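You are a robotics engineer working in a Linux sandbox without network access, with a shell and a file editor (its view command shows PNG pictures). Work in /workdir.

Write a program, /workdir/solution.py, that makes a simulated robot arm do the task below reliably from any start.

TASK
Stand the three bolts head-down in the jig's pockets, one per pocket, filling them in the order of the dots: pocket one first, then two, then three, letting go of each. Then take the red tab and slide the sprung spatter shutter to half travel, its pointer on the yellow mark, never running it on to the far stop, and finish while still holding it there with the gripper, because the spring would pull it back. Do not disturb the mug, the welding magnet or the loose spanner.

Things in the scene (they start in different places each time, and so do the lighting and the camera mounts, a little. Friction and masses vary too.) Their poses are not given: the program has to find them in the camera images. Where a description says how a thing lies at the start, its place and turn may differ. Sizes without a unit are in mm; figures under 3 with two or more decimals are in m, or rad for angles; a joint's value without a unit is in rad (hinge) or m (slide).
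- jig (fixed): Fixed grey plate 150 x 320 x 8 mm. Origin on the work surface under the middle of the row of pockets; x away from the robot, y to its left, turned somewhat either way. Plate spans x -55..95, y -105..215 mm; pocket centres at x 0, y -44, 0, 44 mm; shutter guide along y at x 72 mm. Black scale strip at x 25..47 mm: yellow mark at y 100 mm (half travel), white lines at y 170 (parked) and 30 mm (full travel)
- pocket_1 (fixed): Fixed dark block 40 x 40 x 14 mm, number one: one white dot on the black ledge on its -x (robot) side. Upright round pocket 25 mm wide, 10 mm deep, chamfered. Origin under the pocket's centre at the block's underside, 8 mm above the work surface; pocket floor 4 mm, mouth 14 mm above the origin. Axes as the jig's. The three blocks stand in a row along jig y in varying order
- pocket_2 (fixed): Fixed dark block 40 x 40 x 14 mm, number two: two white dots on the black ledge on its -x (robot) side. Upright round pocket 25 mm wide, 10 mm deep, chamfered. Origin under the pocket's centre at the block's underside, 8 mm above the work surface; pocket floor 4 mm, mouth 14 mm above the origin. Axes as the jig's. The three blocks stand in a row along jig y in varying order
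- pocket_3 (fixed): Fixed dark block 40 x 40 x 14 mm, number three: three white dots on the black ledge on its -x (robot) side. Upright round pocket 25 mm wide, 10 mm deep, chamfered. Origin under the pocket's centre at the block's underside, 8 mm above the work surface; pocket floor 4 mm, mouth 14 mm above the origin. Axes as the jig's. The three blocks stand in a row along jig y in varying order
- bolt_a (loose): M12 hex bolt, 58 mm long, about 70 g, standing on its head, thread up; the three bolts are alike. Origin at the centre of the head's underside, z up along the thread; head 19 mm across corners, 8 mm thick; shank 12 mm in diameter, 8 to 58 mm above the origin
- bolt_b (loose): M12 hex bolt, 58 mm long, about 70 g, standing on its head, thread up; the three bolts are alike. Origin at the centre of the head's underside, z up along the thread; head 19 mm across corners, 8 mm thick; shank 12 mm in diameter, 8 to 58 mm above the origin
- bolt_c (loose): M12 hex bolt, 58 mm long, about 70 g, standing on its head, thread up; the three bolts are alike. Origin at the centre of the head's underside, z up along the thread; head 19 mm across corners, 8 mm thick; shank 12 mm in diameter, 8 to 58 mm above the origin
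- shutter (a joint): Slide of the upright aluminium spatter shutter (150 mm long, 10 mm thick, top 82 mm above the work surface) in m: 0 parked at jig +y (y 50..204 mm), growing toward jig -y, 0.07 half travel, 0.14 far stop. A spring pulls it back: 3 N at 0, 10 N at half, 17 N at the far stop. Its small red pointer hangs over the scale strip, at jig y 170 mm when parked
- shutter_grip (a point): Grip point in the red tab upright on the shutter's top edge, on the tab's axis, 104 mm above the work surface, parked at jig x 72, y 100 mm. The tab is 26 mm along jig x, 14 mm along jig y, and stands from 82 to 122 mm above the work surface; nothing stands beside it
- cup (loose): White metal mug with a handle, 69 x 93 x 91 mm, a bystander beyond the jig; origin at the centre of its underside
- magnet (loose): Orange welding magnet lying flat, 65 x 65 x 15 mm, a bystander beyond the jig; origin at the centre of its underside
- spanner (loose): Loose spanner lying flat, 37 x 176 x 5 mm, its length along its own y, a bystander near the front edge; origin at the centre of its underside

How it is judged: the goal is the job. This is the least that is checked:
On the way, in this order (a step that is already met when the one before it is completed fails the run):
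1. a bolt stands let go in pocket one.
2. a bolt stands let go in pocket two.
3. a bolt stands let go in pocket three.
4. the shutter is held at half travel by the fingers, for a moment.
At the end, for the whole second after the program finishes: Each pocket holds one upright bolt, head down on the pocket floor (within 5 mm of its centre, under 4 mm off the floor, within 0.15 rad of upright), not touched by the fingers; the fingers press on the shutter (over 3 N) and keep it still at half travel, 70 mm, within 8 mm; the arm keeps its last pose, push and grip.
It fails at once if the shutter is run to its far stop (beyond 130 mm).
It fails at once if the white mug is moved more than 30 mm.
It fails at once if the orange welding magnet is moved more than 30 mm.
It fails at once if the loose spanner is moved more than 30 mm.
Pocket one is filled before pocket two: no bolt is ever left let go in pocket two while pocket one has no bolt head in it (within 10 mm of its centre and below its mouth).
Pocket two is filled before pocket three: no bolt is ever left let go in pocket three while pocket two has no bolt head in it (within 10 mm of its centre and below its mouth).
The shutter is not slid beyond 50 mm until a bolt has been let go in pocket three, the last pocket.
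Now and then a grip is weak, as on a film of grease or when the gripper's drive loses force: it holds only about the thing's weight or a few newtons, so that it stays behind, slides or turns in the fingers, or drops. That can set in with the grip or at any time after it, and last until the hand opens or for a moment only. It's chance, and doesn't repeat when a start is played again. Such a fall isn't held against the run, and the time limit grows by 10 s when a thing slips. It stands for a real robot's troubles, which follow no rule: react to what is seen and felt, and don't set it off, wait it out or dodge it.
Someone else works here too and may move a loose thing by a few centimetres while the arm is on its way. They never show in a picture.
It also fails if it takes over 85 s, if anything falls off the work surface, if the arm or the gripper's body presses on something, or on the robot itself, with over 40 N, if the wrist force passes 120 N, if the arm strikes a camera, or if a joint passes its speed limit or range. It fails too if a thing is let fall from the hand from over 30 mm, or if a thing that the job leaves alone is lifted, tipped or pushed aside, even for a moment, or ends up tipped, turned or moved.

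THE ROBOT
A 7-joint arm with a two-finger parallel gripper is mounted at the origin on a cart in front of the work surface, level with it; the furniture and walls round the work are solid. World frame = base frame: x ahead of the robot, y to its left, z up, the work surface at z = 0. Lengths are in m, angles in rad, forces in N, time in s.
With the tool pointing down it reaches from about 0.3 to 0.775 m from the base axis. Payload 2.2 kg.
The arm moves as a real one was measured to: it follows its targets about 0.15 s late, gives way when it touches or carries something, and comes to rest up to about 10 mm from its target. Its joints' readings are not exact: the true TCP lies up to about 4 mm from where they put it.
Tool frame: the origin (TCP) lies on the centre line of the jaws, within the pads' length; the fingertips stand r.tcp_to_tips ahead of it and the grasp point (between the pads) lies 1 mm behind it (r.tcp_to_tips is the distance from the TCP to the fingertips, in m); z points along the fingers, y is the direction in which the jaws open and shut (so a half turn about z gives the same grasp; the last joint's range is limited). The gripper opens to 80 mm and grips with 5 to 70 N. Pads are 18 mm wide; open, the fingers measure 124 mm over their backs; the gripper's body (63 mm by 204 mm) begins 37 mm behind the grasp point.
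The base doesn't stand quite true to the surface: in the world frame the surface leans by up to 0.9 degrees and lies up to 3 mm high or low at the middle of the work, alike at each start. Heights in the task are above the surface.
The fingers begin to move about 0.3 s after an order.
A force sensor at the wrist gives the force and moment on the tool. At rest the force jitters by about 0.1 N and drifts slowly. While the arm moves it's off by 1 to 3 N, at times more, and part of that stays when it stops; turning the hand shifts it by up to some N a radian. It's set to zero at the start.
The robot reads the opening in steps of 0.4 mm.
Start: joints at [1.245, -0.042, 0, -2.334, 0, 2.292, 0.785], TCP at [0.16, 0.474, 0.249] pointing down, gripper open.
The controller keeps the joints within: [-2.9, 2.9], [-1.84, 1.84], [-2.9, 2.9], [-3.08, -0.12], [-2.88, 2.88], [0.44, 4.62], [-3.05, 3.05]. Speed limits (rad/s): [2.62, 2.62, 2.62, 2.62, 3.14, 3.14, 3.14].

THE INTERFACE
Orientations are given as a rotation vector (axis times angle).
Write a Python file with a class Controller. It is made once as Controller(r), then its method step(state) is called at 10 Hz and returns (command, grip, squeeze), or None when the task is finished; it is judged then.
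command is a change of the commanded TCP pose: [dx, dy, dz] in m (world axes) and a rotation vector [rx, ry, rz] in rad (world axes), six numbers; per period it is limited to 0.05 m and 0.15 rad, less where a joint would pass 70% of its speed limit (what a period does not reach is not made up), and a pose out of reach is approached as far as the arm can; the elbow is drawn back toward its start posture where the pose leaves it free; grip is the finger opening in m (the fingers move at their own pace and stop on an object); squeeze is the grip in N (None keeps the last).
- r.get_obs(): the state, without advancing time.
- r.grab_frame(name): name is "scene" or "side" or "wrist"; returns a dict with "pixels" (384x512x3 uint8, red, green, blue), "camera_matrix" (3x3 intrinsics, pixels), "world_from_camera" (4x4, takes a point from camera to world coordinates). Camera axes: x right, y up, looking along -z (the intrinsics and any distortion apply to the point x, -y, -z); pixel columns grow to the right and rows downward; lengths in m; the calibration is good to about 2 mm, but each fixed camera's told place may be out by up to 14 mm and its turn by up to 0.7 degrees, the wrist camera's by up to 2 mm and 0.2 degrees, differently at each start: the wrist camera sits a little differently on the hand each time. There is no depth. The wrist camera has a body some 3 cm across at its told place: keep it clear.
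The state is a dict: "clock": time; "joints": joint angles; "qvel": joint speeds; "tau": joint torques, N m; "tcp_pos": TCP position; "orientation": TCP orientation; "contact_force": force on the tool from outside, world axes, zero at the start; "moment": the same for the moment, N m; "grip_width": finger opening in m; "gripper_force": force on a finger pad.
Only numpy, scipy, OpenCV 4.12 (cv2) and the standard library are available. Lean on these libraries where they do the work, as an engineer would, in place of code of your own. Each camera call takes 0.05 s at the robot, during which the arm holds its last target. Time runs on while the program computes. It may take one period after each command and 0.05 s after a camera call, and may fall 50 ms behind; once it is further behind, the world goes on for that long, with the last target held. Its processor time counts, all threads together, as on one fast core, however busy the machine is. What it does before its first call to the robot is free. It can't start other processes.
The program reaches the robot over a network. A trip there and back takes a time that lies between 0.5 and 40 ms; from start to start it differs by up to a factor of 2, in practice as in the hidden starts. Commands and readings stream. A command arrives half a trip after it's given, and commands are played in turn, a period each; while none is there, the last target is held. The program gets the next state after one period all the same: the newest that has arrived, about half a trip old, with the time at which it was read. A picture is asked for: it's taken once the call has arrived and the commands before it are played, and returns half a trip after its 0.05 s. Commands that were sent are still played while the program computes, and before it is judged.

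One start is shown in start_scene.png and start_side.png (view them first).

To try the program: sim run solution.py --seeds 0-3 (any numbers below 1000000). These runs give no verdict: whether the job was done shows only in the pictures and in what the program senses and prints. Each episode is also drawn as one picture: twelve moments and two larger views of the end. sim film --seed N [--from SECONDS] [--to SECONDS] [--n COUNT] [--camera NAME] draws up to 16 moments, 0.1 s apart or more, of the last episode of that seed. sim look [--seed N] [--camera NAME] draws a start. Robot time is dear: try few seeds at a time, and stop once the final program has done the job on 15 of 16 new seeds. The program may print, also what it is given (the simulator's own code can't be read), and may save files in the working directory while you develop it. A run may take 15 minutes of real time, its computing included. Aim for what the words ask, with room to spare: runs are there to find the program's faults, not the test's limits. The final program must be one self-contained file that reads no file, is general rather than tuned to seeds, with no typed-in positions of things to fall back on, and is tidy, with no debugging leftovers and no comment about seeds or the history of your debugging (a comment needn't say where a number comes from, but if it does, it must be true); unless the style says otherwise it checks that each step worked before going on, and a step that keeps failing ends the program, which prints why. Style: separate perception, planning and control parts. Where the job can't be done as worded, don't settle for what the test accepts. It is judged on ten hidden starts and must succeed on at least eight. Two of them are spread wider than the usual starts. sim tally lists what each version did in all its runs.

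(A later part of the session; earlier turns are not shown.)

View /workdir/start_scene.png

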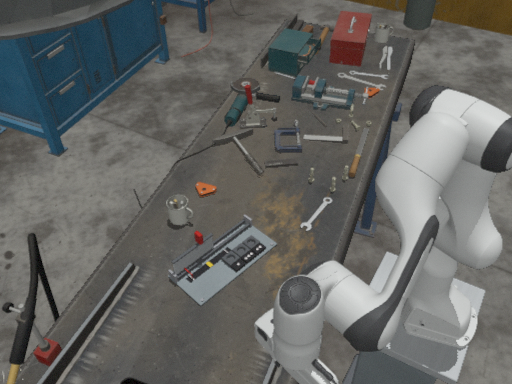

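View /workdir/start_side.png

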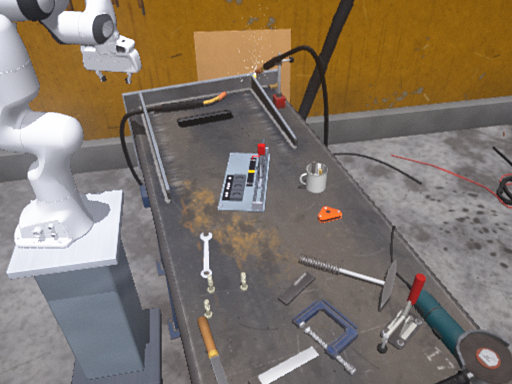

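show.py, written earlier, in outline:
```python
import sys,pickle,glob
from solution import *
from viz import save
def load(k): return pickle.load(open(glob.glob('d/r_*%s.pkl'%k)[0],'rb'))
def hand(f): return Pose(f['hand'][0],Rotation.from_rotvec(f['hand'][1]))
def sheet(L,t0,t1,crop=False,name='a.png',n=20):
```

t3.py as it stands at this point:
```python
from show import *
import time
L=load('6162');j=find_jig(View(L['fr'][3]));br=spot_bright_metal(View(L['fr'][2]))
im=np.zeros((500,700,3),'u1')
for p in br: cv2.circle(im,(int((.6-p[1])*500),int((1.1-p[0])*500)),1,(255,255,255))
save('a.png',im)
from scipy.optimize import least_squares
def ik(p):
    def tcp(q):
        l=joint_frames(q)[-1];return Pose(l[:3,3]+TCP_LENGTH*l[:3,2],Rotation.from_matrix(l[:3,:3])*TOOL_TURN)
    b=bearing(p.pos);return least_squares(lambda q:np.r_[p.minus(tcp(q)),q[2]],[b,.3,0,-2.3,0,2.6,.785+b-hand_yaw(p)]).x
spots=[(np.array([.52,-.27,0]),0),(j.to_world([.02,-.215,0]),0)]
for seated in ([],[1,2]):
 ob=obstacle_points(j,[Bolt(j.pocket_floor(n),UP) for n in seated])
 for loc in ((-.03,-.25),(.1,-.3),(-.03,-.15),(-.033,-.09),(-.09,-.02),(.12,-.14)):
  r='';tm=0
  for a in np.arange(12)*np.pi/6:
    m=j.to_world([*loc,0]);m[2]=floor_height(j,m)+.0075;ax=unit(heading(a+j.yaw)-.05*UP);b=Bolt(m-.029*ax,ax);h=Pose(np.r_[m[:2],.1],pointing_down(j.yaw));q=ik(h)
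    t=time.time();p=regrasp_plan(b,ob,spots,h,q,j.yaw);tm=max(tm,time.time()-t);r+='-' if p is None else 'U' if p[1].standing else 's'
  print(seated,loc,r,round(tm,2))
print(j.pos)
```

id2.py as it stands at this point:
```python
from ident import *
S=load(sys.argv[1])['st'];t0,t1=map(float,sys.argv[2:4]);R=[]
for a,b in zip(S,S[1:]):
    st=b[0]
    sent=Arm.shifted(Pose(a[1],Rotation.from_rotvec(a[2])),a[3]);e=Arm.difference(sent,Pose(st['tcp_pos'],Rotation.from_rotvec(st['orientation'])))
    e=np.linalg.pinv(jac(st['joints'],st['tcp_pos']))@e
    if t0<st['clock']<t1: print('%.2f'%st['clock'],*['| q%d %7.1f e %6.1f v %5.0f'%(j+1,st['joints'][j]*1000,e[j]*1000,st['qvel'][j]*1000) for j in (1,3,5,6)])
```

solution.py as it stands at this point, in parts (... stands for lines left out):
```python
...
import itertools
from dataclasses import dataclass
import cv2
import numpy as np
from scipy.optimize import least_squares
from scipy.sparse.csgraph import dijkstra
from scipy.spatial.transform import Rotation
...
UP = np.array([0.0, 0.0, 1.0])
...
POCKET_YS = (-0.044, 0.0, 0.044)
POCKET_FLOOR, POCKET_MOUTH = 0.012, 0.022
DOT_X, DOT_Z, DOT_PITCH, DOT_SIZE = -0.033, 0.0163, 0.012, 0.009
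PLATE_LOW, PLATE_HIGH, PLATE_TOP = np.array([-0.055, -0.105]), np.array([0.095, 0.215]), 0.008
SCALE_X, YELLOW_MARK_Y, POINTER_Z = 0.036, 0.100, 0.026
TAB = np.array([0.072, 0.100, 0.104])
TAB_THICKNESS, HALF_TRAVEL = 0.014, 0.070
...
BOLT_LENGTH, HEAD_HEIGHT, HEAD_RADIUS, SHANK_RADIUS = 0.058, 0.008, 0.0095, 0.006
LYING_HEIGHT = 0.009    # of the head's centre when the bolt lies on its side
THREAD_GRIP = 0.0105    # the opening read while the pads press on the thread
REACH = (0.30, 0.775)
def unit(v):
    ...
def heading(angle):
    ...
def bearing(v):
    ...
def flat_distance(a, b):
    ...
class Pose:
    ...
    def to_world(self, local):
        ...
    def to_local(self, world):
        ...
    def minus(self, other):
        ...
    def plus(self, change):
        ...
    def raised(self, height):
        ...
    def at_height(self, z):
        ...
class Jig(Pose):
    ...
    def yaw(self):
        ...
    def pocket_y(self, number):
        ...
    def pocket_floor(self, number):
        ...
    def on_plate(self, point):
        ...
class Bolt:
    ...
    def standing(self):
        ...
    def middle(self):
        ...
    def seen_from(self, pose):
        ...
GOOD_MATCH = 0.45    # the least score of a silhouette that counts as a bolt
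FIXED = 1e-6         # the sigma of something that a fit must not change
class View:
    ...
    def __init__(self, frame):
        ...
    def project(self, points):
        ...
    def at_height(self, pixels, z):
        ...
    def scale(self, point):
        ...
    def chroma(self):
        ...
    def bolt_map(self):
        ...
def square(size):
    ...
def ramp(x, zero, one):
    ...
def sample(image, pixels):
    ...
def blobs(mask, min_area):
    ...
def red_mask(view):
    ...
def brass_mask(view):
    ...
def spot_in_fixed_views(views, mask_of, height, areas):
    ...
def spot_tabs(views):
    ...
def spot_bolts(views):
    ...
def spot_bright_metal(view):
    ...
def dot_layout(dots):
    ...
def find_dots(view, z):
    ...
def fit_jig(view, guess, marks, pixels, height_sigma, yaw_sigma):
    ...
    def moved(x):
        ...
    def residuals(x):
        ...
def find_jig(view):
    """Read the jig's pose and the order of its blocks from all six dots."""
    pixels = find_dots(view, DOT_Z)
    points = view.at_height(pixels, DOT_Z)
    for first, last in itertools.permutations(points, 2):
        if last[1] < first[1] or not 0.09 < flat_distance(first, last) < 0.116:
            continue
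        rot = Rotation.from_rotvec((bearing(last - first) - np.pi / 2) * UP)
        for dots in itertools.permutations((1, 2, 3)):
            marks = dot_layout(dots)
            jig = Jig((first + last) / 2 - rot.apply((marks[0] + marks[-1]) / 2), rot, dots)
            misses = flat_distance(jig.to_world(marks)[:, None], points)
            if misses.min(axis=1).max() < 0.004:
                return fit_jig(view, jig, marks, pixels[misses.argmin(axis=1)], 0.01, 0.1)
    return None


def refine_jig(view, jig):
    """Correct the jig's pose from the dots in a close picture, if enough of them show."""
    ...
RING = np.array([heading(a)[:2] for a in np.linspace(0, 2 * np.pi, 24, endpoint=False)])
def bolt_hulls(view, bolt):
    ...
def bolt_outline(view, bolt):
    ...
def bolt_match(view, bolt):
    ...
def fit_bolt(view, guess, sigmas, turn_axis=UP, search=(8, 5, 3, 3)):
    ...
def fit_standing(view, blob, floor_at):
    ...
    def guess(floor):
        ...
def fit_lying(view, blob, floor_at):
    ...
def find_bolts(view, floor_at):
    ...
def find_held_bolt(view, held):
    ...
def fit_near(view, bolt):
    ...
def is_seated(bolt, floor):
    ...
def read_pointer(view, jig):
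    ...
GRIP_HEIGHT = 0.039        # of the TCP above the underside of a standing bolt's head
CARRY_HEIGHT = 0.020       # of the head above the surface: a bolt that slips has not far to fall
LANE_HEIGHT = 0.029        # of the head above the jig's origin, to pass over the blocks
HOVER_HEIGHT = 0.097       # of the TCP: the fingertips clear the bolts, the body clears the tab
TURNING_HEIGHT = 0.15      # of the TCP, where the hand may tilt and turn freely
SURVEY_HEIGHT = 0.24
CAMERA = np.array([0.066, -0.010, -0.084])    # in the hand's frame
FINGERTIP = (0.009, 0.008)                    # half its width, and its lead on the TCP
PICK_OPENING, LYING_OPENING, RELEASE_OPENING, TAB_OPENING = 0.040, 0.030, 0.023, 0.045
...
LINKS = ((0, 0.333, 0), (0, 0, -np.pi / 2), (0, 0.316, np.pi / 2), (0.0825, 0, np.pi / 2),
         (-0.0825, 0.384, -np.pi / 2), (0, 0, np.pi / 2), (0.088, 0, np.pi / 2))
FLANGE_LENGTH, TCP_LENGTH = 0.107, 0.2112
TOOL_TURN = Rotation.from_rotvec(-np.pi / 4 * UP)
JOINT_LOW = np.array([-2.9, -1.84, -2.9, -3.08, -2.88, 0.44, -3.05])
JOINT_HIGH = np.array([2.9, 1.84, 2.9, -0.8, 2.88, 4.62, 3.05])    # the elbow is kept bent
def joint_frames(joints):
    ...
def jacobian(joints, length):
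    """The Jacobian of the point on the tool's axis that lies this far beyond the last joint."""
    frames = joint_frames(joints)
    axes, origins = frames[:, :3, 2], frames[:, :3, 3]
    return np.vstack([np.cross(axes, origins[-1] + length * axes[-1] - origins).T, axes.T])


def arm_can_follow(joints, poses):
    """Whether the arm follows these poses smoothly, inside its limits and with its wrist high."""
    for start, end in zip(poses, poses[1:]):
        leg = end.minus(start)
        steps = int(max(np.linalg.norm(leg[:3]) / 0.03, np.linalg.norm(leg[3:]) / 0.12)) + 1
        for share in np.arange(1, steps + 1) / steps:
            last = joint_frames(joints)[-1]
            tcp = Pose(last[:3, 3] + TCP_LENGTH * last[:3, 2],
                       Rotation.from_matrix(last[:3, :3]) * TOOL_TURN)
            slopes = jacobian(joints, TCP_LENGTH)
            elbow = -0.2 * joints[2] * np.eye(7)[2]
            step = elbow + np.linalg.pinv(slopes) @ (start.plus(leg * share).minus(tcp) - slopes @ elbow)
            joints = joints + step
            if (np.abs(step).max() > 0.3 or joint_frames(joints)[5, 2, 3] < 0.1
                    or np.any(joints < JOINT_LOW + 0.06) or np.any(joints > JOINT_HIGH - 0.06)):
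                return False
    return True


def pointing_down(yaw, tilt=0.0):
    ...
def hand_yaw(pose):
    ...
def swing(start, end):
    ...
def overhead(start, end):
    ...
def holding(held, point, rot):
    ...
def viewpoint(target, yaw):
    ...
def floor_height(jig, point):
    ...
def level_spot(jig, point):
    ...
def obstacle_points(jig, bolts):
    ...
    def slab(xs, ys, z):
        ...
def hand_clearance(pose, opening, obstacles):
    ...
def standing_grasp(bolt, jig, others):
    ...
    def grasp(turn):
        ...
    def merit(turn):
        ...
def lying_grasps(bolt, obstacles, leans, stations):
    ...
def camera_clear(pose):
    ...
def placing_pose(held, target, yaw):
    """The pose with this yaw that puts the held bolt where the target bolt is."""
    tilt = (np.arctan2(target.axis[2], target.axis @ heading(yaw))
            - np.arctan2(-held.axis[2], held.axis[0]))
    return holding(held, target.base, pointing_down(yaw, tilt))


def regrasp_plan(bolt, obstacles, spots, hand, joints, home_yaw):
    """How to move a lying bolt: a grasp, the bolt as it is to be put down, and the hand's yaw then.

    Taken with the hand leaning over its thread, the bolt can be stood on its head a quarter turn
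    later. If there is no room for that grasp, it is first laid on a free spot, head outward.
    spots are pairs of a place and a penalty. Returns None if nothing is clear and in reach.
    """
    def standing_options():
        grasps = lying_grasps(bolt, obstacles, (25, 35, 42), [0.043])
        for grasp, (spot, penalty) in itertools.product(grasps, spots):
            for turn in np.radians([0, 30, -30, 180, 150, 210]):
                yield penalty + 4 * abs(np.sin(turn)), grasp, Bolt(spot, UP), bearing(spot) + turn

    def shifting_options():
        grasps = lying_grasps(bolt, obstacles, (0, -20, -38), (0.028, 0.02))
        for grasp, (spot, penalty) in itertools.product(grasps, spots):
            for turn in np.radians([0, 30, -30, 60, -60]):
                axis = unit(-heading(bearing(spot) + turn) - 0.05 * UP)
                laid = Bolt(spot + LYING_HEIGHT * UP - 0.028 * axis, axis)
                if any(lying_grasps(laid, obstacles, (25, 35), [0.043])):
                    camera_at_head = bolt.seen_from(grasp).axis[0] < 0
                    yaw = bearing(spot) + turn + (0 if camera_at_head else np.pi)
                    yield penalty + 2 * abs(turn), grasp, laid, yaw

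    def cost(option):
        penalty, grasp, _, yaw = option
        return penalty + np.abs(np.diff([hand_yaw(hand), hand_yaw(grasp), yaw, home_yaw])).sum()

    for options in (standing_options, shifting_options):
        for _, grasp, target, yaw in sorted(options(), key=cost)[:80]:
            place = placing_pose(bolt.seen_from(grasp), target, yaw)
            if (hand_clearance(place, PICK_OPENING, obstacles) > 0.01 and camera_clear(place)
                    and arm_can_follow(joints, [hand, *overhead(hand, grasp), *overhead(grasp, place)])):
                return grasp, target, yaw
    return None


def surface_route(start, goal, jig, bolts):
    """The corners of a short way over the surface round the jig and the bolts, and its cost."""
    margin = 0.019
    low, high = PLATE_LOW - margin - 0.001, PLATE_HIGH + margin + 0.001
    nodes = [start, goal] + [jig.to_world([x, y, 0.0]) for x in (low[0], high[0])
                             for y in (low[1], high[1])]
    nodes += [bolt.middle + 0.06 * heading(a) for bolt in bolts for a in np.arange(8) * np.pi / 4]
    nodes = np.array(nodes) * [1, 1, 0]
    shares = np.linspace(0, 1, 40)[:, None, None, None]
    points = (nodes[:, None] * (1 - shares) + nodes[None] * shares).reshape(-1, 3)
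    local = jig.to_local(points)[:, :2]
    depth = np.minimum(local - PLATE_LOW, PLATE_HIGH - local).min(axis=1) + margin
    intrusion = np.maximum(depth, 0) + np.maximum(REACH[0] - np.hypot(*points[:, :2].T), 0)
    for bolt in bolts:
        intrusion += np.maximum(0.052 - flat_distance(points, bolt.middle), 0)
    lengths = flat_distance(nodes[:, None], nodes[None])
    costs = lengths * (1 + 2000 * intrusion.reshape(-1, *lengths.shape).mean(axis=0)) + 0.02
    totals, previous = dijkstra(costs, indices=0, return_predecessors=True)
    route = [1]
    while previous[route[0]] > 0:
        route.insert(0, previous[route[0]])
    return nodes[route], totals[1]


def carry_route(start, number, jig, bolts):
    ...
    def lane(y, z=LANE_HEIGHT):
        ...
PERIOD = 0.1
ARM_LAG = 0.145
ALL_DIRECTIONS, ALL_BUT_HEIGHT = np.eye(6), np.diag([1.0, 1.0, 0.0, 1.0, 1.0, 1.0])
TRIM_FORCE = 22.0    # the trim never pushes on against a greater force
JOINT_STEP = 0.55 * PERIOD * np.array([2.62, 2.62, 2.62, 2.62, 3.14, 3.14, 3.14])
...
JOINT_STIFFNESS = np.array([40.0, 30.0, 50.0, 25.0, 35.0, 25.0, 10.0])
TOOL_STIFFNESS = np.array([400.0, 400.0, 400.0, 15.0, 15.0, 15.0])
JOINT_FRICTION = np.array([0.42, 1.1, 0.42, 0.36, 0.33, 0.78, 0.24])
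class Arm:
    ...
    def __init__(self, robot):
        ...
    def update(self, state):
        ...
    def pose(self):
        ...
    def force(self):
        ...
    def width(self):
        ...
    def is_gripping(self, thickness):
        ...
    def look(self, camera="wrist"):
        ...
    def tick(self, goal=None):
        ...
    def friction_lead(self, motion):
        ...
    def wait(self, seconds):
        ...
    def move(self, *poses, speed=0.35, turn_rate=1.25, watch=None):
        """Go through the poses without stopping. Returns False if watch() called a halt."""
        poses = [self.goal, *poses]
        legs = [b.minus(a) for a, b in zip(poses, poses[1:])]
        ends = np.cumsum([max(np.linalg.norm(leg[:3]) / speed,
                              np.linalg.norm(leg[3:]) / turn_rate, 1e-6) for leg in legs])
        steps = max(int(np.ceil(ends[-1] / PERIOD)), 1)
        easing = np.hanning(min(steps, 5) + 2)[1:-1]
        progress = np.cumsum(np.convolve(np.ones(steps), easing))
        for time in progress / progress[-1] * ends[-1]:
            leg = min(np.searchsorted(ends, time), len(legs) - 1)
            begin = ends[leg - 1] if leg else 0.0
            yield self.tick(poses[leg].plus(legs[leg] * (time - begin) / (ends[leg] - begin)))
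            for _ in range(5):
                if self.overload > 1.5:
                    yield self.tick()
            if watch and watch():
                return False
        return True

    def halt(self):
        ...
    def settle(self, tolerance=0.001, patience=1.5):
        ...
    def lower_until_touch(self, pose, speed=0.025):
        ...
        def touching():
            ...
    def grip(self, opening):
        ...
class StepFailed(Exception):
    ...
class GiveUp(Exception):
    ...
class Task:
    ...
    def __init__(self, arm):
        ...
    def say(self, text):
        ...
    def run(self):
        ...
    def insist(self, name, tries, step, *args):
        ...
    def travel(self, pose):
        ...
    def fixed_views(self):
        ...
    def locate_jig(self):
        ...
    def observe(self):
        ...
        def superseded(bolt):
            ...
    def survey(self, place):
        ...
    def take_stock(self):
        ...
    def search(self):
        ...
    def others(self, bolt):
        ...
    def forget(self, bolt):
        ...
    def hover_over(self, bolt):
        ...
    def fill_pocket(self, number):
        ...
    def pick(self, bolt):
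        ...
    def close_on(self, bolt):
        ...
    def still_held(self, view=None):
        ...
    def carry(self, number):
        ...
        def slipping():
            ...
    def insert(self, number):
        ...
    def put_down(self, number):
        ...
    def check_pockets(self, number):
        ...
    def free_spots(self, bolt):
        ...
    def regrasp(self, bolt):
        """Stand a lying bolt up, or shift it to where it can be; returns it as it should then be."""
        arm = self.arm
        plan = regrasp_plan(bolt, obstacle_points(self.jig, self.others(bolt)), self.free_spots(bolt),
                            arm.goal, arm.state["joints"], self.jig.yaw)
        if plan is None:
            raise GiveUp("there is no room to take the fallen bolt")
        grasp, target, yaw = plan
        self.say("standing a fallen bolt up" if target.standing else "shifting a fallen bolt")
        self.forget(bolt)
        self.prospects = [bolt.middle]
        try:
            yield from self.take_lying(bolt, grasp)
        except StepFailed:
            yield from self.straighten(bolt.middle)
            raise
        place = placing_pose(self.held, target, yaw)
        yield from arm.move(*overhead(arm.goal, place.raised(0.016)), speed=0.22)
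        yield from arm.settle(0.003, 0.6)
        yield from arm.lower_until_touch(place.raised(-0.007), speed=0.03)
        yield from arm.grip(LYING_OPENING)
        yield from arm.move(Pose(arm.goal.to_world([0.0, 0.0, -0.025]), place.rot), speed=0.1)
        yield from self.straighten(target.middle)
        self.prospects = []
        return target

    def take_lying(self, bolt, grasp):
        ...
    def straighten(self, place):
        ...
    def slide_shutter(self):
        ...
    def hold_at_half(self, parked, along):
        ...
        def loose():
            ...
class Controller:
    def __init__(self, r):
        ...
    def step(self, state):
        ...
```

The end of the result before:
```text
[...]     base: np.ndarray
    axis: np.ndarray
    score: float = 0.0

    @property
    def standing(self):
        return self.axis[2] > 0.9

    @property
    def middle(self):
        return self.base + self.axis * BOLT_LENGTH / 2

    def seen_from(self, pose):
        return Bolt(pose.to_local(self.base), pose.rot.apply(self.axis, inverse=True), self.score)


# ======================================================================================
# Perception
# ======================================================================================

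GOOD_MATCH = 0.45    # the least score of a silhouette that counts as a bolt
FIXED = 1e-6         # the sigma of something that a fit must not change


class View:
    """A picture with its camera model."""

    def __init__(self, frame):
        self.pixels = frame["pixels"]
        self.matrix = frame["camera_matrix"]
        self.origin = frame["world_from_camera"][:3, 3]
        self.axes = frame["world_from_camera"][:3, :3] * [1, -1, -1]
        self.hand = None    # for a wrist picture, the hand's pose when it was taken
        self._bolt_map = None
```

```bash
cd /workdir; cat > t4.py <<'E'
from show import *
import solution as S, collections
L=load('5030');j=find_jig(View(L['fr'][3]));br=spot_bright_metal(View(L['fr'][2]))
B=find_bolts(View(L['fr'][4]),lambda p:floor_height(j,p));print(j.pos*1000,j.yaw*57,[b.base*1000 for b in B])
f=min(L['fr'],key=lambda f:abs(f['st']['clock']-24.4));F=find_bolts(View(f),lambda p:floor_height(j,p));b=[x for x in F if not x.standing][0];print(b.base*1000,b.axis*100)
first=min(B,key=lambda b:carry_route(b.base,1,j,[o for o in B if o is not b])[1]);oth=[o for o in B if o is not first]
spots=[first.base,np.r_[b.middle[:2],j.pos[2]],j.to_world([.02,-.215,0])];ob=obstacle_points(j,oth);h=hand(f)
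for sp in spots:
  print(sp*1000,200*(.09-flat_distance(br,sp).min(initial=.09)))
  for g in lying_grasps(b,ob,(25,35,42),[.043]):
    r=[]
    for t in np.radians([0,30,-30,60,-60,90,-90,180,150,210]):
        p=placing_pose(b.seen_from(g),Bolt(sp,UP),bearing(sp)+t);r.append('%d%d%d'%(hand_clearance(p,.04,ob)>.01,camera_clear(p),arm_can_follow(f['st']['joints'],[h,*overhead(h,g),*overhead(g,p)])))
    print('  ',round(hand_yaw(g),1),arm_can_follow(f['st']['joints'],[h,*overhead(h,g)]),*r)
E
python3 t4.py
```

```text
[474.5 158.8   4.1] -15.298471617208808 [array([ 607. , -201.4,    4.2]), array([ 577.8, -154.2,    4. ]), array([ 505.6, -348. ,    4.1])]
[466.6 -57.   11.3] [-98.9  13.7  -5.3]
[ 577.8 -154.2    4. ] 0.0
   -0.1 False 000 000 000 000 000 100 000 100 100 000
   3.0 False 110 010 110 010 110 010 110 010 010 010
   -0.1 False 000 000 000 000 000 100 000 100 100 100
   3.0 False 110 110 110 010 110 010 110 010 010 010
   -0.1 False 010 010 010 010 010 110 010 110 110 110
[437.9 -53.    4.1] 0.0
   -0.1 False 000 000 100 000 100 000 100 100 100 100
   3.0 False 110 110 110 110 010 110 010 010 110 010
   -0.1 False 000 100 100 000 100 000 100 100 100 100
   3.0 False 110 110 110 110 010 110 110 010 110 110
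   -0.1 False 010 110 110 010 110 010 110 110 110 110
[436.8 -53.8   4.1] 0.0
   -0.1 False 000 000 100 000 100 000 100 100 100 100
   3.0 False 110 110 110 110 010 110 010 010 110 010
   -0.1 False 000 100 100 000 100 000 100 100 100 100
   3.0 False 110 110 110 110 010 110 110 010 110 110
   -0.1 False 010 110 110 010 110 010 110 110 110 110
```

```bash
cd /workdir; python3 - <<'E'
s=open('solution.py').read()
def rep(a,b):
    global s
    assert s.count(a)==1,(s.count(a),a)
    s=s.replace(a,b)
def between(a,b,new):
    global s
    i=s.index(a); j=s.index(b,i) if b else len(s); s=s[:i]+new+s[j:]
rep('''def arm_can_follow(joints, poses):
    """Whether the arm follows these poses smoothly, inside its limits and with its wrist high."""''','''def follow(joints, poses):
    """The joints after these poses; None if the way is jerky, past a limit or the wrist gets low."""''')
rep('''                return False
    return True


def pointing_down''','''                return None
    return joints


def pointing_down''')
between("def regrasp_plan","def surface_route",'''class Regrasper:
    """Plans how to get a lying bolt back on its head.

    Taken with the hand leaning over its thread, the bolt can be stood up a quarter turn later.
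    Where there is no room or reach for that grasp, it is first laid somewhere that has.
    A plan is a grasp, the bolt as it is to be put down, and the hand's yaw then.
    """

    def __init__(self, obstacles, spots, home_yaw):
        self.obstacles, self.home_yaw = obstacles, home_yaw
        self.spots = spots    # pairs of a place and a penalty for using it

    def plan(self, bolt, hand, joints):
        return self.standing_plan(bolt, hand, joints) or self.shifting_plan(bolt, hand, joints)

    def standing_plan(self, bolt, hand, joints):
        placings = [(penalty + 4 * abs(np.sin(turn)), Bolt(spot, UP), bearing(spot) + turn)
                    for spot, penalty in self.spots for turn in np.radians([0, 30, -30, 180, 150, 210])]
        grasps = lying_grasps(bolt, self.obstacles, (25, 35, 42), [0.043])
        return next(self.feasible(bolt, grasps, lambda grasp: placings, hand, joints), None)

    def shifting_plan(self, bolt, hand, joints):
        layings = []
        for (spot, penalty), turn in itertools.product(self.spots, np.radians(np.arange(-90, 270, 45))):
            axis = unit(-heading(bearing(spot) + turn) - 0.05 * UP)
            layings.append((penalty + abs(np.sin(turn)), Bolt(spot + LYING_HEIGHT * UP - 0.028 * axis, axis)))

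        def placings(grasp):
            side = np.sign(bolt.seen_from(grasp).axis[0])
            return [(penalty, laid, hand_yaw(Pose(laid.base, pointing_down(bearing(side * laid.axis)))))
                    for penalty, laid in layings]

        grasps = lying_grasps(bolt, self.obstacles, (0, -20, -38), (0.028, 0.02))
        tried = set()
        for grasp, laid, yaw in self.feasible(bolt, grasps, placings, hand, joints):
            if laid not in tried:
                tried.add(laid)
                hover = Pose(laid.middle + HOVER_HEIGHT * UP, pointing_down(self.home_yaw))
                there = follow(joints, [hand, hover])
                if there is not None and self.standing_plan(laid, hover, there):
                    return grasp, laid, yaw
        return None

    def feasible(self, bolt, grasps, placings, hand, joints):
        """The plans that are clear and in reach, those with the least turning and penalty first."""
        options = []
        for grasp in grasps:
            there = follow(joints, [hand, *overhead(hand, grasp)])
            for penalty, target, yaw in placings(grasp) if there is not None else ():
                turning = np.abs(np.diff([hand_yaw(hand), hand_yaw(grasp), yaw, self.home_yaw])).sum()
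                options.append((penalty + turning, grasp, there, target, yaw))
        for _, grasp, there, target, yaw in sorted(options, key=lambda option: option[0])[:100]:
            place = placing_pose(bolt.seen_from(grasp), target, yaw)
            room = hand_clearance(place.raised(0.012), PICK_OPENING, self.obstacles)
            if (room > 0.01 and camera_clear(place)
                    and follow(there, [grasp, *overhead(grasp, place)]) is not None):
                yield grasp, target, yaw


''')
rep('''        plan = regrasp_plan(bolt, obstacle_points(self.jig, self.others(bolt)), self.free_spots(bolt),
                            arm.goal, arm.state["joints"], self.jig.yaw)
''','''        obstacles = obstacle_points(self.jig, self.others(bolt))
        planner = Regrasper(obstacles, self.free_spots(bolt), self.jig.yaw)
        plan = planner.plan(bolt, arm.goal, arm.state["joints"])
''')
rep("place.raised(0.012), PICK","place, PICK")
rep('''            layings.append((penalty + abs(np.sin(turn)), Bolt(spot + LYING_HEIGHT * UP - 0.028 * axis, axis)))''','''            laid = Bolt(spot + LYING_HEIGHT * UP - 0.028 * axis, axis)
            layings.append((penalty + abs(np.sin(turn)), laid))''')
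open('solution.py','w').write(s)
t=open('t3.py').read().replace("regrasp_plan(b,ob,spots,h,q,j.yaw)","Regrasper(ob,spots,j.yaw).plan(b,h,q)").replace("'6162'","sys.argv[1]").replace("save('a.png',im)","")
open('t3.py','w').write(t)
E
python3 t3.py 5030; python3 t3.py 6162
mk(){ (cat solution.py hook.txt; echo "PLAN=$2"; cat inj.txt) > $1; }
mk ib.py '[("table",.05)]'; sim run ib.py --seeds 15-16
```

```text
[] (-0.03, -0.25) UUUUUUssUUUU 0.18
[] (0.1, -0.3) UUUUUUUsUUUU 0.19
[] (-0.03, -0.15) UsUsUUsssUUs 0.26
[] (-0.033, -0.09) ssUss-UssU-- 0.25
[] (-0.09, -0.02) Uss-UUUs--ss 0.23
[] (0.12, -0.14) UUUsssssUUUU 0.19
[1, 2] (-0.03, -0.25) UUUUUUssUUUU 0.21
[1, 2] (0.1, -0.3) UUUUUUUsUUUU 0.2
[1, 2] (-0.03, -0.15) UsUsUUsssUUs 0.26
[1, 2] (-0.033, -0.09) sssss-UssU-- 0.24
[1, 2] (-0.09, -0.02) sss--UUs---s 0.2
[1, 2] (0.12, -0.14) UUUsssssUUUU 0.19
[0.5 0.2 0. ]
[] (-0.03, -0.25) UUsUUUUsUUUU 0.36
[] (0.1, -0.3) sssUUUUUUUss 0.37
[] (-0.03, -0.15) UsssUUUsUUUs 0.28
[] (-0.033, -0.09) sssss--UUU-- 0.29
[] (-0.09, -0.02) Uss--UUU--ss 0.22
[] (0.12, -0.14) ssssssssUUUs 0.27
[1, 2] (-0.03, -0.25) UUsUUUUsUUUU 0.36
[1, 2] (0.1, -0.3) sssUUUUUUUss 0.39
[1, 2] (-0.03, -0.15) sssss-UsUUU- 0.23
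[1, 2] (-0.033, -0.09) sssss--UUU-- 0.24
[1, 2] (-0.09, -0.02) sss--UUU--ss 0.22
[1, 2] (0.12, -0.14) ssssssssUUUs 0.31
[0.6 0.1 0. ]
seed 15: stopped at 85.00 s: out of time (85.0 s, 0.53 s of it while the program computed)
  peaks (forces smoothed over 0.04 s; joint_speed as a share of its limit): {'wrist_N': 4.72, 'joint_speed': 0.68}
  printed:
      2.2 s  finding the jig: done
    INJECT 8.7 ('table', 0.05)
      9.4 s  putting the bolt down: the grip gave way
     12.2 s  filling pocket 1: no bolt stands in the pocket yet
     12.9 s  shifting a fallen bolt
     25.2 s  standing a fallen bolt up
     53.1 s  filling pocket 1: done
     67.2 s  filling pocket 2: done
     81.3 s  filling pocket 3: done
    d/r_1799223288875059965.pkl
seed 16: stopped at 85.00 s: out of time (85.0 s, 2.29 s of it while the program computed)
  peaks (forces smoothed over 0.04 s; joint_speed as a share of its limit): {'wrist_N': 19.09, 'joint_speed': 0.42}; upsets: ['bolt_a was moved 20 mm at 3.4 s']
  printed:
      2.3 s  finding the jig: done
    INJECT 9.7 ('table', 0.05)
     10.4 s  putting the bolt down: the grip gave way
     13.3 s  filling pocket 1: no bolt stands in the pocket yet
     13.9 s  shifting a fallen bolt
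     18.7 s  poor grip: 14 N at 11 mm
     27.5 s  shifting a fallen bolt
     39.7 s  filling pocket 1: the bolt still lies on its side
     40.0 s  shifting a fallen bolt
     52.2 s  shifting a fallen bolt
     64.4 s  filling pocket 1: the bolt still lies on its side
     64.8 s  shifting a fallen bolt
     77.0 s  shifting a fallen bolt
    d/r_1799223269268029720.pkl
seed 15 drawn, picture: /workdir/pics/film_32_15.png
seed 16 drawn, picture: /workdir/pics/film_32_16.png
2 run
```

```bash
cd /workdir; python3 show.py 9720 13 41 >/dev/null; python3 show.py 9720 19 28 t b.png | awk 'NR%4==0' | cut -c1-175; python3 - <<'E'
from show import *
L=load('9720');j=find_jig(View(L['fr'][3]));print(j.pos*1000,j.yaw*57)
for f in L['fr'][4:30]:
    if f['hand'][0][2]>.085: print(round(f['st']['clock'],1),[(b.middle*1000,b.axis*100) for b in find_bolts(View(f),lambda p:floor_height(j,p))],f['st']['joints']*57.3)
E
python3 show.py 9965 25 44 t c.png | awk 'NR%6==0' | cut -c1-175
```

View /workdir/a.png

```text
19.34 [ 384.6 -119.     7.8] [-0.4 -0.7 -0.4] [ 0.6  1.6 -4.2] [ 1.3 -2.2  0.4 -0.2 -3.2  5.7] [-1.   2.1 -0.1] 29.5 0.0
19.74 [ 384.6 -119.     7.8] [-0.3 -0.6 -0.4] [ 0.6  1.6 -4.4] [ 1.7 -1.6  0.8 -0.8 -4.6  9.8] [-1.2  1.9  0.2] 29.9 0.0
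20.14 [ 384.6 -119.     9.7] [-0.   0.4 -2.3] [ 0.6  1.6 -1.7] [ 1.8 -1.7  1.1 -1.3 -6.  11.9] [-0.7  1.8  0.1] 10.2 45.0
20.59 [ 384.6 -119.    30.6] [  3.   -1.3 -14.6] [-2.2 -3.6  6.2] [ 0.9 -1.5  2.5 -1.  -5.4 10.1] [-0.4  1.4 -0.7] 10.2 45.0
21.04 [ 384.6 -119.    71.4] [ -0.7  -1.6 -34.9] [-3.6  0.5  5.7] [ 0.1 -0.2  1.9  1.9 -4.3  5.1] [-1.3  1.7 -1.6] 10.2 45.0
21.44 [ 384.2 -118.9  150. ] [  8.   -3.2 -50.5] [-20.2  -8.9  -3.5] [-0.9  0.4  3.2  3.  -4.3  4.3] [-1.   1.3 -3. ] 10.2 45.0
21.84 [ 384.  -118.9   70.2] [-5.5  1.1 63.4] [-8.2 -0.9 -1.5] [-1.3  0.8  1.4  5.3 -3.   4.5] [-2.1  4.7  1.5] 10.2 45.0
22.24 [ 384.  -118.9   29.4] [-8.2  1.8 15.5] [ 1.1 11.4  4.7] [ 0.7  0.3  0.6  5.6 -5.1  4. ] [ 0.6  2.5 -0.4] 10.2 45.0
22.64 [ 384.  -118.9   28.2] [ 0.  1. -3.] [1.8 4.  4.2] [  2.2  -0.5   1.6   4.  -10.2   0.7] [-1.   2.2 -0.9] 10.2 45.0
23.04 [ 384.  -118.9   17.9] [0.9 0.6 7.1] [0.6 0.3 3. ] [  1.4  -1.1   1.6   3.2 -11.3  -2. ] [-0.8  1.9 -0.9] 10.2 45.0
23.44 [ 384.  -118.9    7.6] [-2.1  0.6  6.3] [-0.2 -0.1  0.2] [  2.3  -1.6   1.6   3.1 -11.5  -3.1] [-0.6  1.3 -0. ] 10.2 45.0
23.84 [ 384.  -118.9    6.5] [ 0.5 -0.1  1.3] [-1.1 -4.2 -0.3] [ 3.  -1.8  1.2  3.6 -9.9 -2.9] [-1.   2.1  1. ] 10.2 45.0
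24.24 [ 384.  -118.9    6.5] [ 0.5 -0.1  0.9] [-0.9 -3.7 -0.4] [ 2.4 -1.7  0.1  4.5 -6.2 -2.5] [-0.9  2.1  0.5] 16.3 0.0
24.64 [ 384.1 -119.1   14.9] [-3.5 -1.8 -7.6] [ 0.2  0.5 -6.6] [ 4.9 -0.1 -0.4  4.5 -6.2  2.6] [-10.5   0.7  12. ] 29.9 5.9
25.04 [ 384.3 -119.5   33.6] [  6.    0.7 -10.4] [ 2.8 -6.1  3.4] [ 3.2 -0.2  1.   3.3 -2.5  2.2] [-0.7  2.  -0.9] 29.9 0.0
25.44 [ 384.3 -119.5  105.6] [  4.2   0.8 -59.8] [4.8 0.2 3.1] [ 0.2 -0.7  1.4  0.8 -1.2 -0.1] [-2.3  2.4 -1.2] 29.9 0.0
25.84 [ 384.1 -118.8  150. ] [ 8.5 -2.2 -7.6] [   9.5    3.4 -294.6] [-1.  -0.6  2.2  0.1 -0.8 -0.2] [-0.9  3.7  1.8] 29.9 0.0
26.24 [ 383.7 -117.5  150. ] [-5.7  1.6  5.6] [   9.2    9.8 -400.1] [-0.9 -0.6  1.7 -0.  -0.6  3.4] [-0.9  0.   0.5] 29.9 0.0
26.64 [ 383.6 -117.2  137.4] [-4.4  1.6 17.7] [  6.3  -1.4 -85.6] [-0.4 -0.8  1.1 -0.6 -0.5 10.2] [-1.3  1.8 -0.2] 29.9 0.0
27.04 [ 383.6 -117.2   99.6] [-6.9  2.7 11.3] [3.3 4.  4.5] [ 1.3 -1.6 -1.1 -2.  -0.  14.1] [-0.8  1.4 -1.4] 29.9 0.0
27.44 [ 383.6 -117.2  101.4] [ 3.4 -0.9 -7. ] [-1.6 -3.6  7.3] [ 1.5 -1.7  3.6 -2.4 -2.   8.6] [-0.9  0.5 -0.5] 29.9 0.0
[456.   85.4   2.6] -5.0103253077394
3.9 [(array([ 690.6, -199. ,   31.5]), array([  0.,   0., 100.])), (array([ 504.7, -332.4,   31.3]), array([  0.,   0., 100.]))] [   6.6   21.3  -18.9 -104.3    7.7  123.9   34.9]
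4.6 [(array([ 690.1, -198.7,   31.9]), array([  0.,   0., 100.])), (array([ 504.5, -332.9,   31.1]), array([  0.,   0., 100.])), (array([ 398.3, -293.5,   31.7]), array([  0.,   0., 100.]))] [ -4.   31.4 -14.1 -88.4   8.1 118.6  30.2]
6.3 [(array([ 503.9, -332.3,   31.6]), array([  0.,   0., 100.])), (array([ 396.1, -293.9,   31.3]), array([  0.,   0., 100.]))] [ -23.4   14.8  -12.  -138.7    7.1  152.7    8.3]
13.3 [(array([ 384.3, -118.2,    8.9]), array([-46.3,  88.5,  -5.3]))] [ -17.5    8.3   -0.7 -150.4    0.6  158.9   30.9]
13.9 [(array([ 384.1, -118.1,    8.6]), array([-46.1,  88.6,  -5.3]))] [ -17.1    3.3    0.2 -156.4    0.2  159.7   32.4]
27.5 [(array([ 383.7, -119. ,    8.4]), array([-46.3,  88.5,  -5.3]))] [ -15.3    4.9   -1.6 -155.5    0.4  160.7   32.4]
39.7 [(array([ 383.5, -119.7,    8.7]), array([-46.4,  88.4,  -5.3]))] [ -15.3    4.9   -1.7 -155.5    0.5  160.8   32.2]
40.0 [(array([ 383.4, -119.8,    8.5]), array([-46.1,  88.6,  -5.3]))] [ -15.3    3.4   -1.9 -155.6    0.5  159.1   32.2]
52.2 [(array([ 383.1, -120.8,    8.6]), array([-46.2,  88.5,  -5.3]))] [ -15.4    4.9   -1.7 -155.5    0.5  160.8   32.1]
25.80 [435.8 -52.5 150. ] [  2.8  -0.5 -35.1] [  1.3   0.8 -87.4] [-0.8 -1.8  3.2 -6.1 -0.7  6.9] [ 0.6 -0.9 -0.1] 29.9 0.0
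26.40 [433.5 -49.  150. ] [-3.9 -1.6  5.6] [  -0.6    5.3 -375.4] [-0.8 -1.8  2.9 -6.1 -0.5 11.5] [-0.8 -1.3  0.1] 29.9 0.0
27.00 [431.1 -45.5 150. ] [-2.  -2.   4.4] [  -0.2    1.4 -369.8] [-0.4 -1.7  2.4 -6.2 -1.  18.5] [ 0.5  1.6 -0.7] 29.9 0.0
27.60 [429.1 -42.6 150. ] [ 0.6 -0.  -0.4] [ 201.2   56.7 -273.7] [-0.3 -1.7  2.1 -7.2 -1.6 24.2] [-0.4 -0.5 -2.2] 29.9 0.0
28.20 [428.2 -41.3  78.3] [-6.2  2.2 60.3] [27.2  1.3 -9.8] [  0.1  -2.    2.  -10.5  -2.7  27.4] [-2.2  0.2  0.7] 29.9 0.0
28.80 [428.2 -41.3  34.4] [-4.1 -2.2 -3.5] [-8.1 22.3 11.1] [  3.3  -0.8   1.2  -8.7 -11.8  22. ] [-1.2 -0.3 -1.8] 29.9 0.0
29.40 [428.2 -41.3  34.4] [3.1 0.3 2.6] [-3.6 -9.2  6.9] [  1.   -0.4   3.9  -3.1 -15.    9.7] [-1.  -0.2 -0.3] 29.9 0.0
30.06 [428.2 -41.3  21.3] [-2.1  0.7 12.2] [ 0.3 -1.8  0.3] [ 1.8 -1.1  3.9  0.1 -7.5  3.6] [-0.3 -0.3 -0.2] 29.9 0.0
30.66 [428.2 -41.3  11.4] [-0.4  0.3  3.4] [ 2.4  3.8 -4. ] [  3.6  -1.7   3.9  -3.5 -12.3   9.8] [-0.6 -0.6  0. ] 29.9 0.0
31.26 [428.2 -41.3  12.4] [0.8 0.4 1.1] [ 1.2 -0.1  1.3] [  2.8  -2.3   2.3  -5.9 -13.   10.7] [-0.8  0.1  0.1] 29.9 0.0
31.93 [428.2 -41.3  27.1] [  1.1   0.1 -13.5] [-0.6 -3.5  1.1] [ 1.4 -2.5  1.  -6.2 -9.6  9. ] [-0.6  0.2 -0.4] 9.8 44.7
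32.58 [428.2 -41.3  78.2] [  0.1  -0.5 -38.4] [-0.  -5.6  3.9] [-0.5 -1.9  2.1 -6.7 -0.4  3.9] [-0.9  0.4 -1.1] 9.8 44.7
33.18 [442.4 -52.2 150. ] [-5.8  7.5  1.5] [-166.8  -37.4  245.4] [-2.1 -1.7  3.7 -7.1  0.5  4.1] [-1.7  1.6  1.7] 9.8 44.7
33.78 [473.8 -76.3 150. ] [-15.9   5.7   4.8] [-202.   -29.   296.9] [-1.9 -1.6  3.2 -4.7  0.9  0.9] [-1.8  0.2 -0.6] 9.8 44.7
34.38 [ 509.5 -103.8  150. ] [-19.2  12.    2.7] [-11.8  -2.8 377.5] [-1.6 -1.3  2.9 -2.4  1.3 -3.4] [-0.8  0.2 -0.5] 9.8 44.7
34.98 [ 539.9 -127.2  150. ] [-13.1   7.2   2. ] [ 57.1 245.  253.2] [-1.2 -1.3  2.7 -1.8  1.2 -8.9] [ 1.4 -0.1  1.3] 9.8 44.7
35.58 [ 561.4 -143.8  150. ] [-23.7   6.8 -11.9] [ 82.1 260.3 183.6] [ -0.3  -1.2   3.   -2.9  -5.9 -13.2] [ 0.7  0.4 -1.2] 9.8 44.7
36.18 [ 574.1 -153.6  105.1] [-17.7   4.3  36.1] [ 88.2 156.3  69.8] [  1.7  -2.    4.5 -11.7 -25.7 -22.6] [-0.4 -1.1  0.9] 9.8 44.7
36.78 [ 574.1 -153.6   61.3] [-6.4 -1.4 -2. ] [-8.1 41.   6.1] [  5.2  -2.7   4.8 -14.1 -49.2 -25.1] [-0.1 -1.1 -0.3] 9.8 44.7
37.38 [ 574.1 -153.6   52.7] [-0.2  0.7  6.3] [ 8.2 -4.8 -3.4] [  6.7  -1.7   5.3 -12.5 -61.8 -29. ] [ 0.2 -1.1  0.1] 9.8 44.7
37.98 [ 574.1 -153.6   46.7] [0.4 0.  1. ] [ 5.4 -8.3 -2.5] [  7.3  -2.7   4.2 -28.  -56.  -21.5] [-0.6 -0.7  4.7] 9.8 44.7
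38.58 [ 574.1 -153.6   46.7] [ 0.8 -0.4  0.3] [-13.5   6.3  10.4] [  5.9  -2.2   1.  -14.9 -55.9 -32. ] [-0.2 -0.8  1. ] 24.6 0.0
39.18 [ 559.  -138.4   59.6] [ 12.2 -11.1  -9.5] [ 3.4 -8.  -3.4] [  4.3  -1.5   2.5 -10.4 -56.3 -34.7] [-0.1 -0.5  1.5] 29.9 0.0
39.78 [ 559.7 -139.1  150. ] [  4.9  -2.7 -54. ] [-36.9 -55.4 -13. ] [  2.   -1.1   3.7 -11.4 -48.7 -37.1] [-0.  -0.8  1. ] 29.9 0.0
40.38 [ 574.  -151.3  150. ] [-16.9  -0.2 -25.4] [-223.  -276.5 -218.2] [  1.6  -0.6   4.2  -6.4 -44.7 -33.1] [-0.8 -1.1 -1.2] 29.9 0.0
40.98 [ 578.7 -155.4  113.3] [-6.2 -0.7 43. ] [-11.8 -34.  -25.8] [  2.8  -0.2   3.8  -3.1 -38.2 -25.2] [ 1.3 -0.2 -0.3] 29.9 0.0
41.58 [ 578.7 -155.4  101.1] [ 1.1  0.4 -4.2] [  2.8 -12.8  -2.3] [  6.   -1.6   6.3  -3.9 -32.9 -22.8] [ 0.7 -0.4  0.8] 29.9 0.0
42.25 [ 578.7 -155.4  101.1] [0.9 1.1 3.8] [3.8 0.2 4.6] [  2.3  -2.3   5.6 -15.2 -24.2 -23.7] [ 0.6 -1.2  0.2] 39.3 0.0
42.85 [ 581.  -156.6   72.1] [-4.2  1.9 22.9] [ 5.3 -1.6 -0.9] [  5.4  -3.5   3.  -18.  -29.7 -25.5] [ 1.1 -0.5  0.2] 40.1 0.0
43.45 [ 581.  -156.6   43. ] [-0.5  0.4 -0.4] [ 4.4 -2.5  0.7] [  7.3  -4.1   3.5 -23.2 -27.6 -23.9] [ 0.3 -1.   0.1] 40.1 0.0
19 31.7 [-33.5  -1.9  25.3] [ 858.2  -11.5 -513.2] 0.71 9.8 44.7
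```

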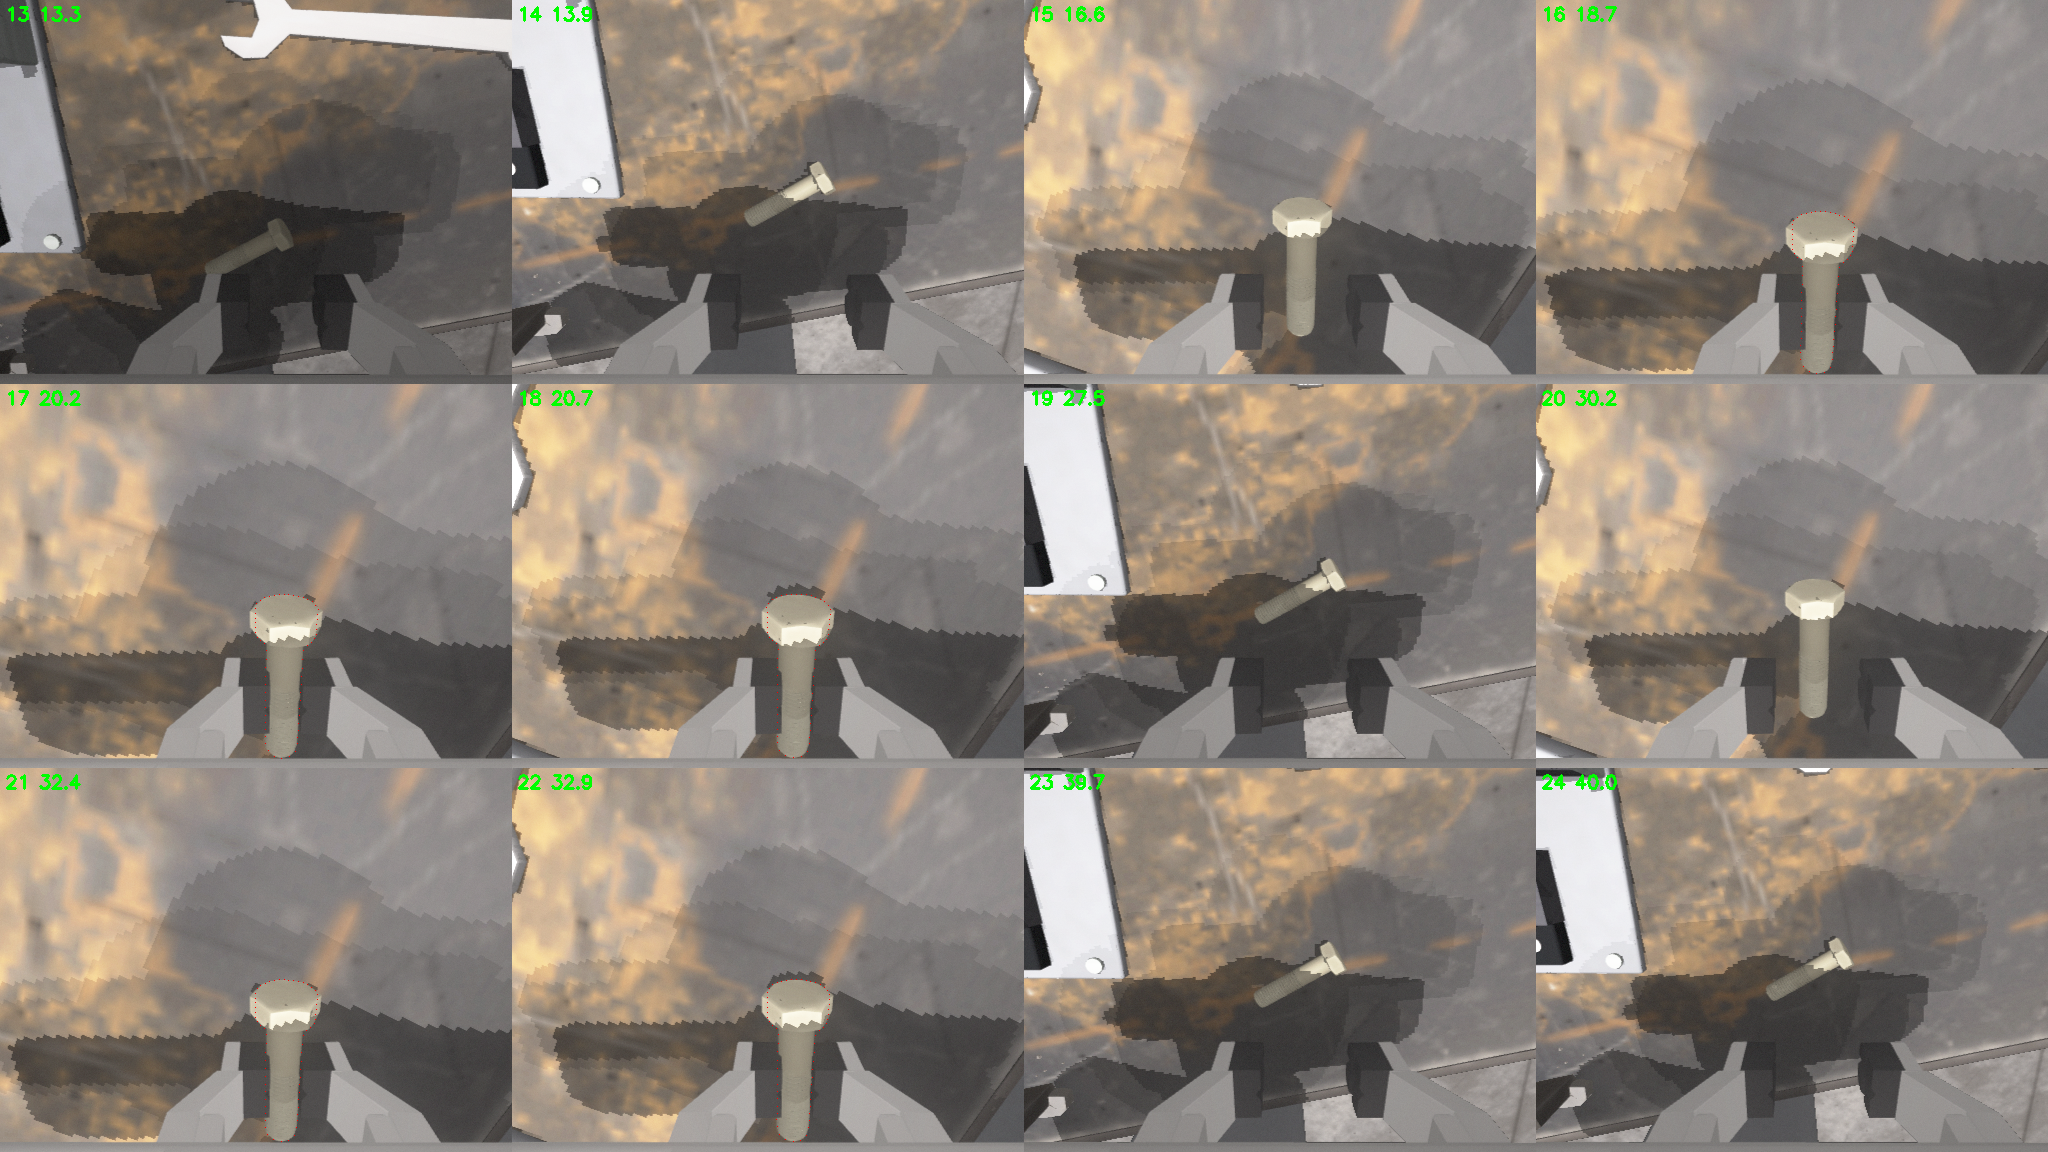

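```bash
cd /workdir; python3 - <<'E'
s=open('solution.py').read()
def rep(a,b):
    global s
    assert s.count(a)==1,(s.count(a),a)
    s=s.replace(a,b)
rep('''            layings.append((penalty + abs(np.sin(turn)), laid))''','''            if flat_distance(laid.middle, bolt.middle) > 0.04 or axis @ bolt.axis < 0.8:
                layings.append((penalty + abs(np.sin(turn)), laid))''')
rep('''                if there is not None and self.standing_plan(laid, hover, there):
''','''                # It may come to rest a little askew, and must still be within the arm's means.
                askew = [Bolt(laid.base, Rotation.from_rotvec(a * UP).apply(laid.axis)) for a in (-0.15, 0.15)]
                if there is not None and all(self.standing_plan(b, hover, there) for b in askew):
''')
rep('''                askew = [Bolt(laid.base, Rotation.from_rotvec(a * UP).apply(laid.axis)) for a in (-0.15, 0.15)]
''','''                askew = [Bolt(laid.base, Rotation.from_rotvec(turn * UP).apply(laid.axis))
                         for turn in (-0.15, 0.15)]
''')
open('solution.py','w').write(s)
E
python3 t3.py 9720 | head -6
mk(){ (cat solution.py hook.txt; echo "PLAN=$2"; cat inj.txt) > $1; }
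mk ib.py '[("table",.05)]'; sim run ib.py --seeds 16 > ib.log & sim run solution.py --seeds 100-103; wait; cat ib.log
```

```text
[] (-0.03, -0.25) UUUUsssUUUUU 0.27
[] (0.1, -0.3) UUUUUUUUUUUU 0.13
[] (-0.03, -0.15) UsUsUsssUUUs 0.32
[] (-0.033, -0.09) ssUss--sUU-- 0.31
[] (-0.09, -0.02) Uss-UUssU-ss 0.3
[] (0.12, -0.14) UUUsssssUUUU 0.26
seed 100: ran (48.83 s, 0.1 s of it while the program computed)
  peaks (forces smoothed over 0.04 s; joint_speed as a share of its limit): {'wrist_N': 10.69, 'joint_speed': 0.4}
  printed:
      2.9 s  finding the jig: done
     15.0 s  filling pocket 1: done
     27.9 s  filling pocket 2: done
     39.3 s  filling pocket 3: done
     47.5 s  shutter held at 70.5 mm
     47.5 s  sliding the shutter: done
seed 101: ran (54.23 s)
  peaks (forces smoothed over 0.04 s; joint_speed as a share of its limit): {'wrist_N': 10.42, 'joint_speed': 0.43}
  printed:
      2.4 s  finding the jig: done
     15.9 s  filling pocket 1: done
     21.2 s  poor grip: 19 N at 11 mm
     31.0 s  filling pocket 2: done
     44.1 s  filling pocket 3: done
     52.9 s  shutter held at 70.8 mm
     52.9 s  sliding the shutter: done
seed 102: ran (48.12 s)
  peaks (forces smoothed over 0.04 s; joint_speed as a share of its limit): {'wrist_N': 11.2, 'joint_speed': 0.43}; upsets: ['bolt_a was moved 26 mm at 3.5 s']
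  printed:
      2.7 s  finding the jig: done
     15.2 s  filling pocket 1: done
     27.2 s  filling pocket 2: done
     38.6 s  filling pocket 3: done
     46.8 s  shutter held at 71.1 mm
     46.8 s  sliding the shutter: done
seed 103: ran (58.18 s, 0.1 s of it while the program computed)
  peaks (forces smoothed over 0.04 s; joint_speed as a share of its limit): {'wrist_N': 11.38, 'joint_speed': 0.4}; upsets: ['bolt_a was moved 18 mm at 3.5 s']
  printed:
      2.5 s  finding the jig: done
      8.0 s  putting the bolt down: it did not come up with the hand
      9.8 s  filling pocket 1: no bolt stands in the pocket yet
     21.3 s  filling pocket 1: done
     24.1 s  filling pocket 2: the bolt is no longer where it was seen
     37.6 s  filling pocket 2: done
     48.1 s  filling pocket 3: done
     56.9 s  shutter held at 69.9 mm
     56.9 s  sliding the shutter: done
seed 100 drawn, picture: /workdir/pics/film_37_100.png
seed 101 drawn, picture: /workdir/pics/film_37_101.png
seed 102 drawn, picture: /workdir/pics/film_37_102.png
seed 103 drawn, picture: /workdir/pics/film_37_103.png
4 run
seed 16: stopped at 85.00 s: out of time (85.0 s, 0.73 s of it while the program computed)
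  peaks (forces smoothed over 0.04 s; joint_speed as a share of its limit): {'wrist_N': 7.81, 'joint_speed': 0.51}; upsets: ['bolt_a was moved 20 mm at 3.4 s']
  printed:
      2.3 s  finding the jig: done
    INJECT 9.8 ('table', 0.05)
     10.5 s  putting the bolt down: the grip gave way
     13.3 s  filling pocket 1: no bolt stands in the pocket yet
     13.9 s  shifting a fallen bolt
     27.3 s  standing a fallen bolt up
     53.0 s  filling pocket 1: done
     66.2 s  filling pocket 2: done
     78.9 s  filling pocket 3: done
    d/r_1799223426890097081.pkl
seed 16 drawn, picture: /workdir/pics/film_33_16.png
1 run
```

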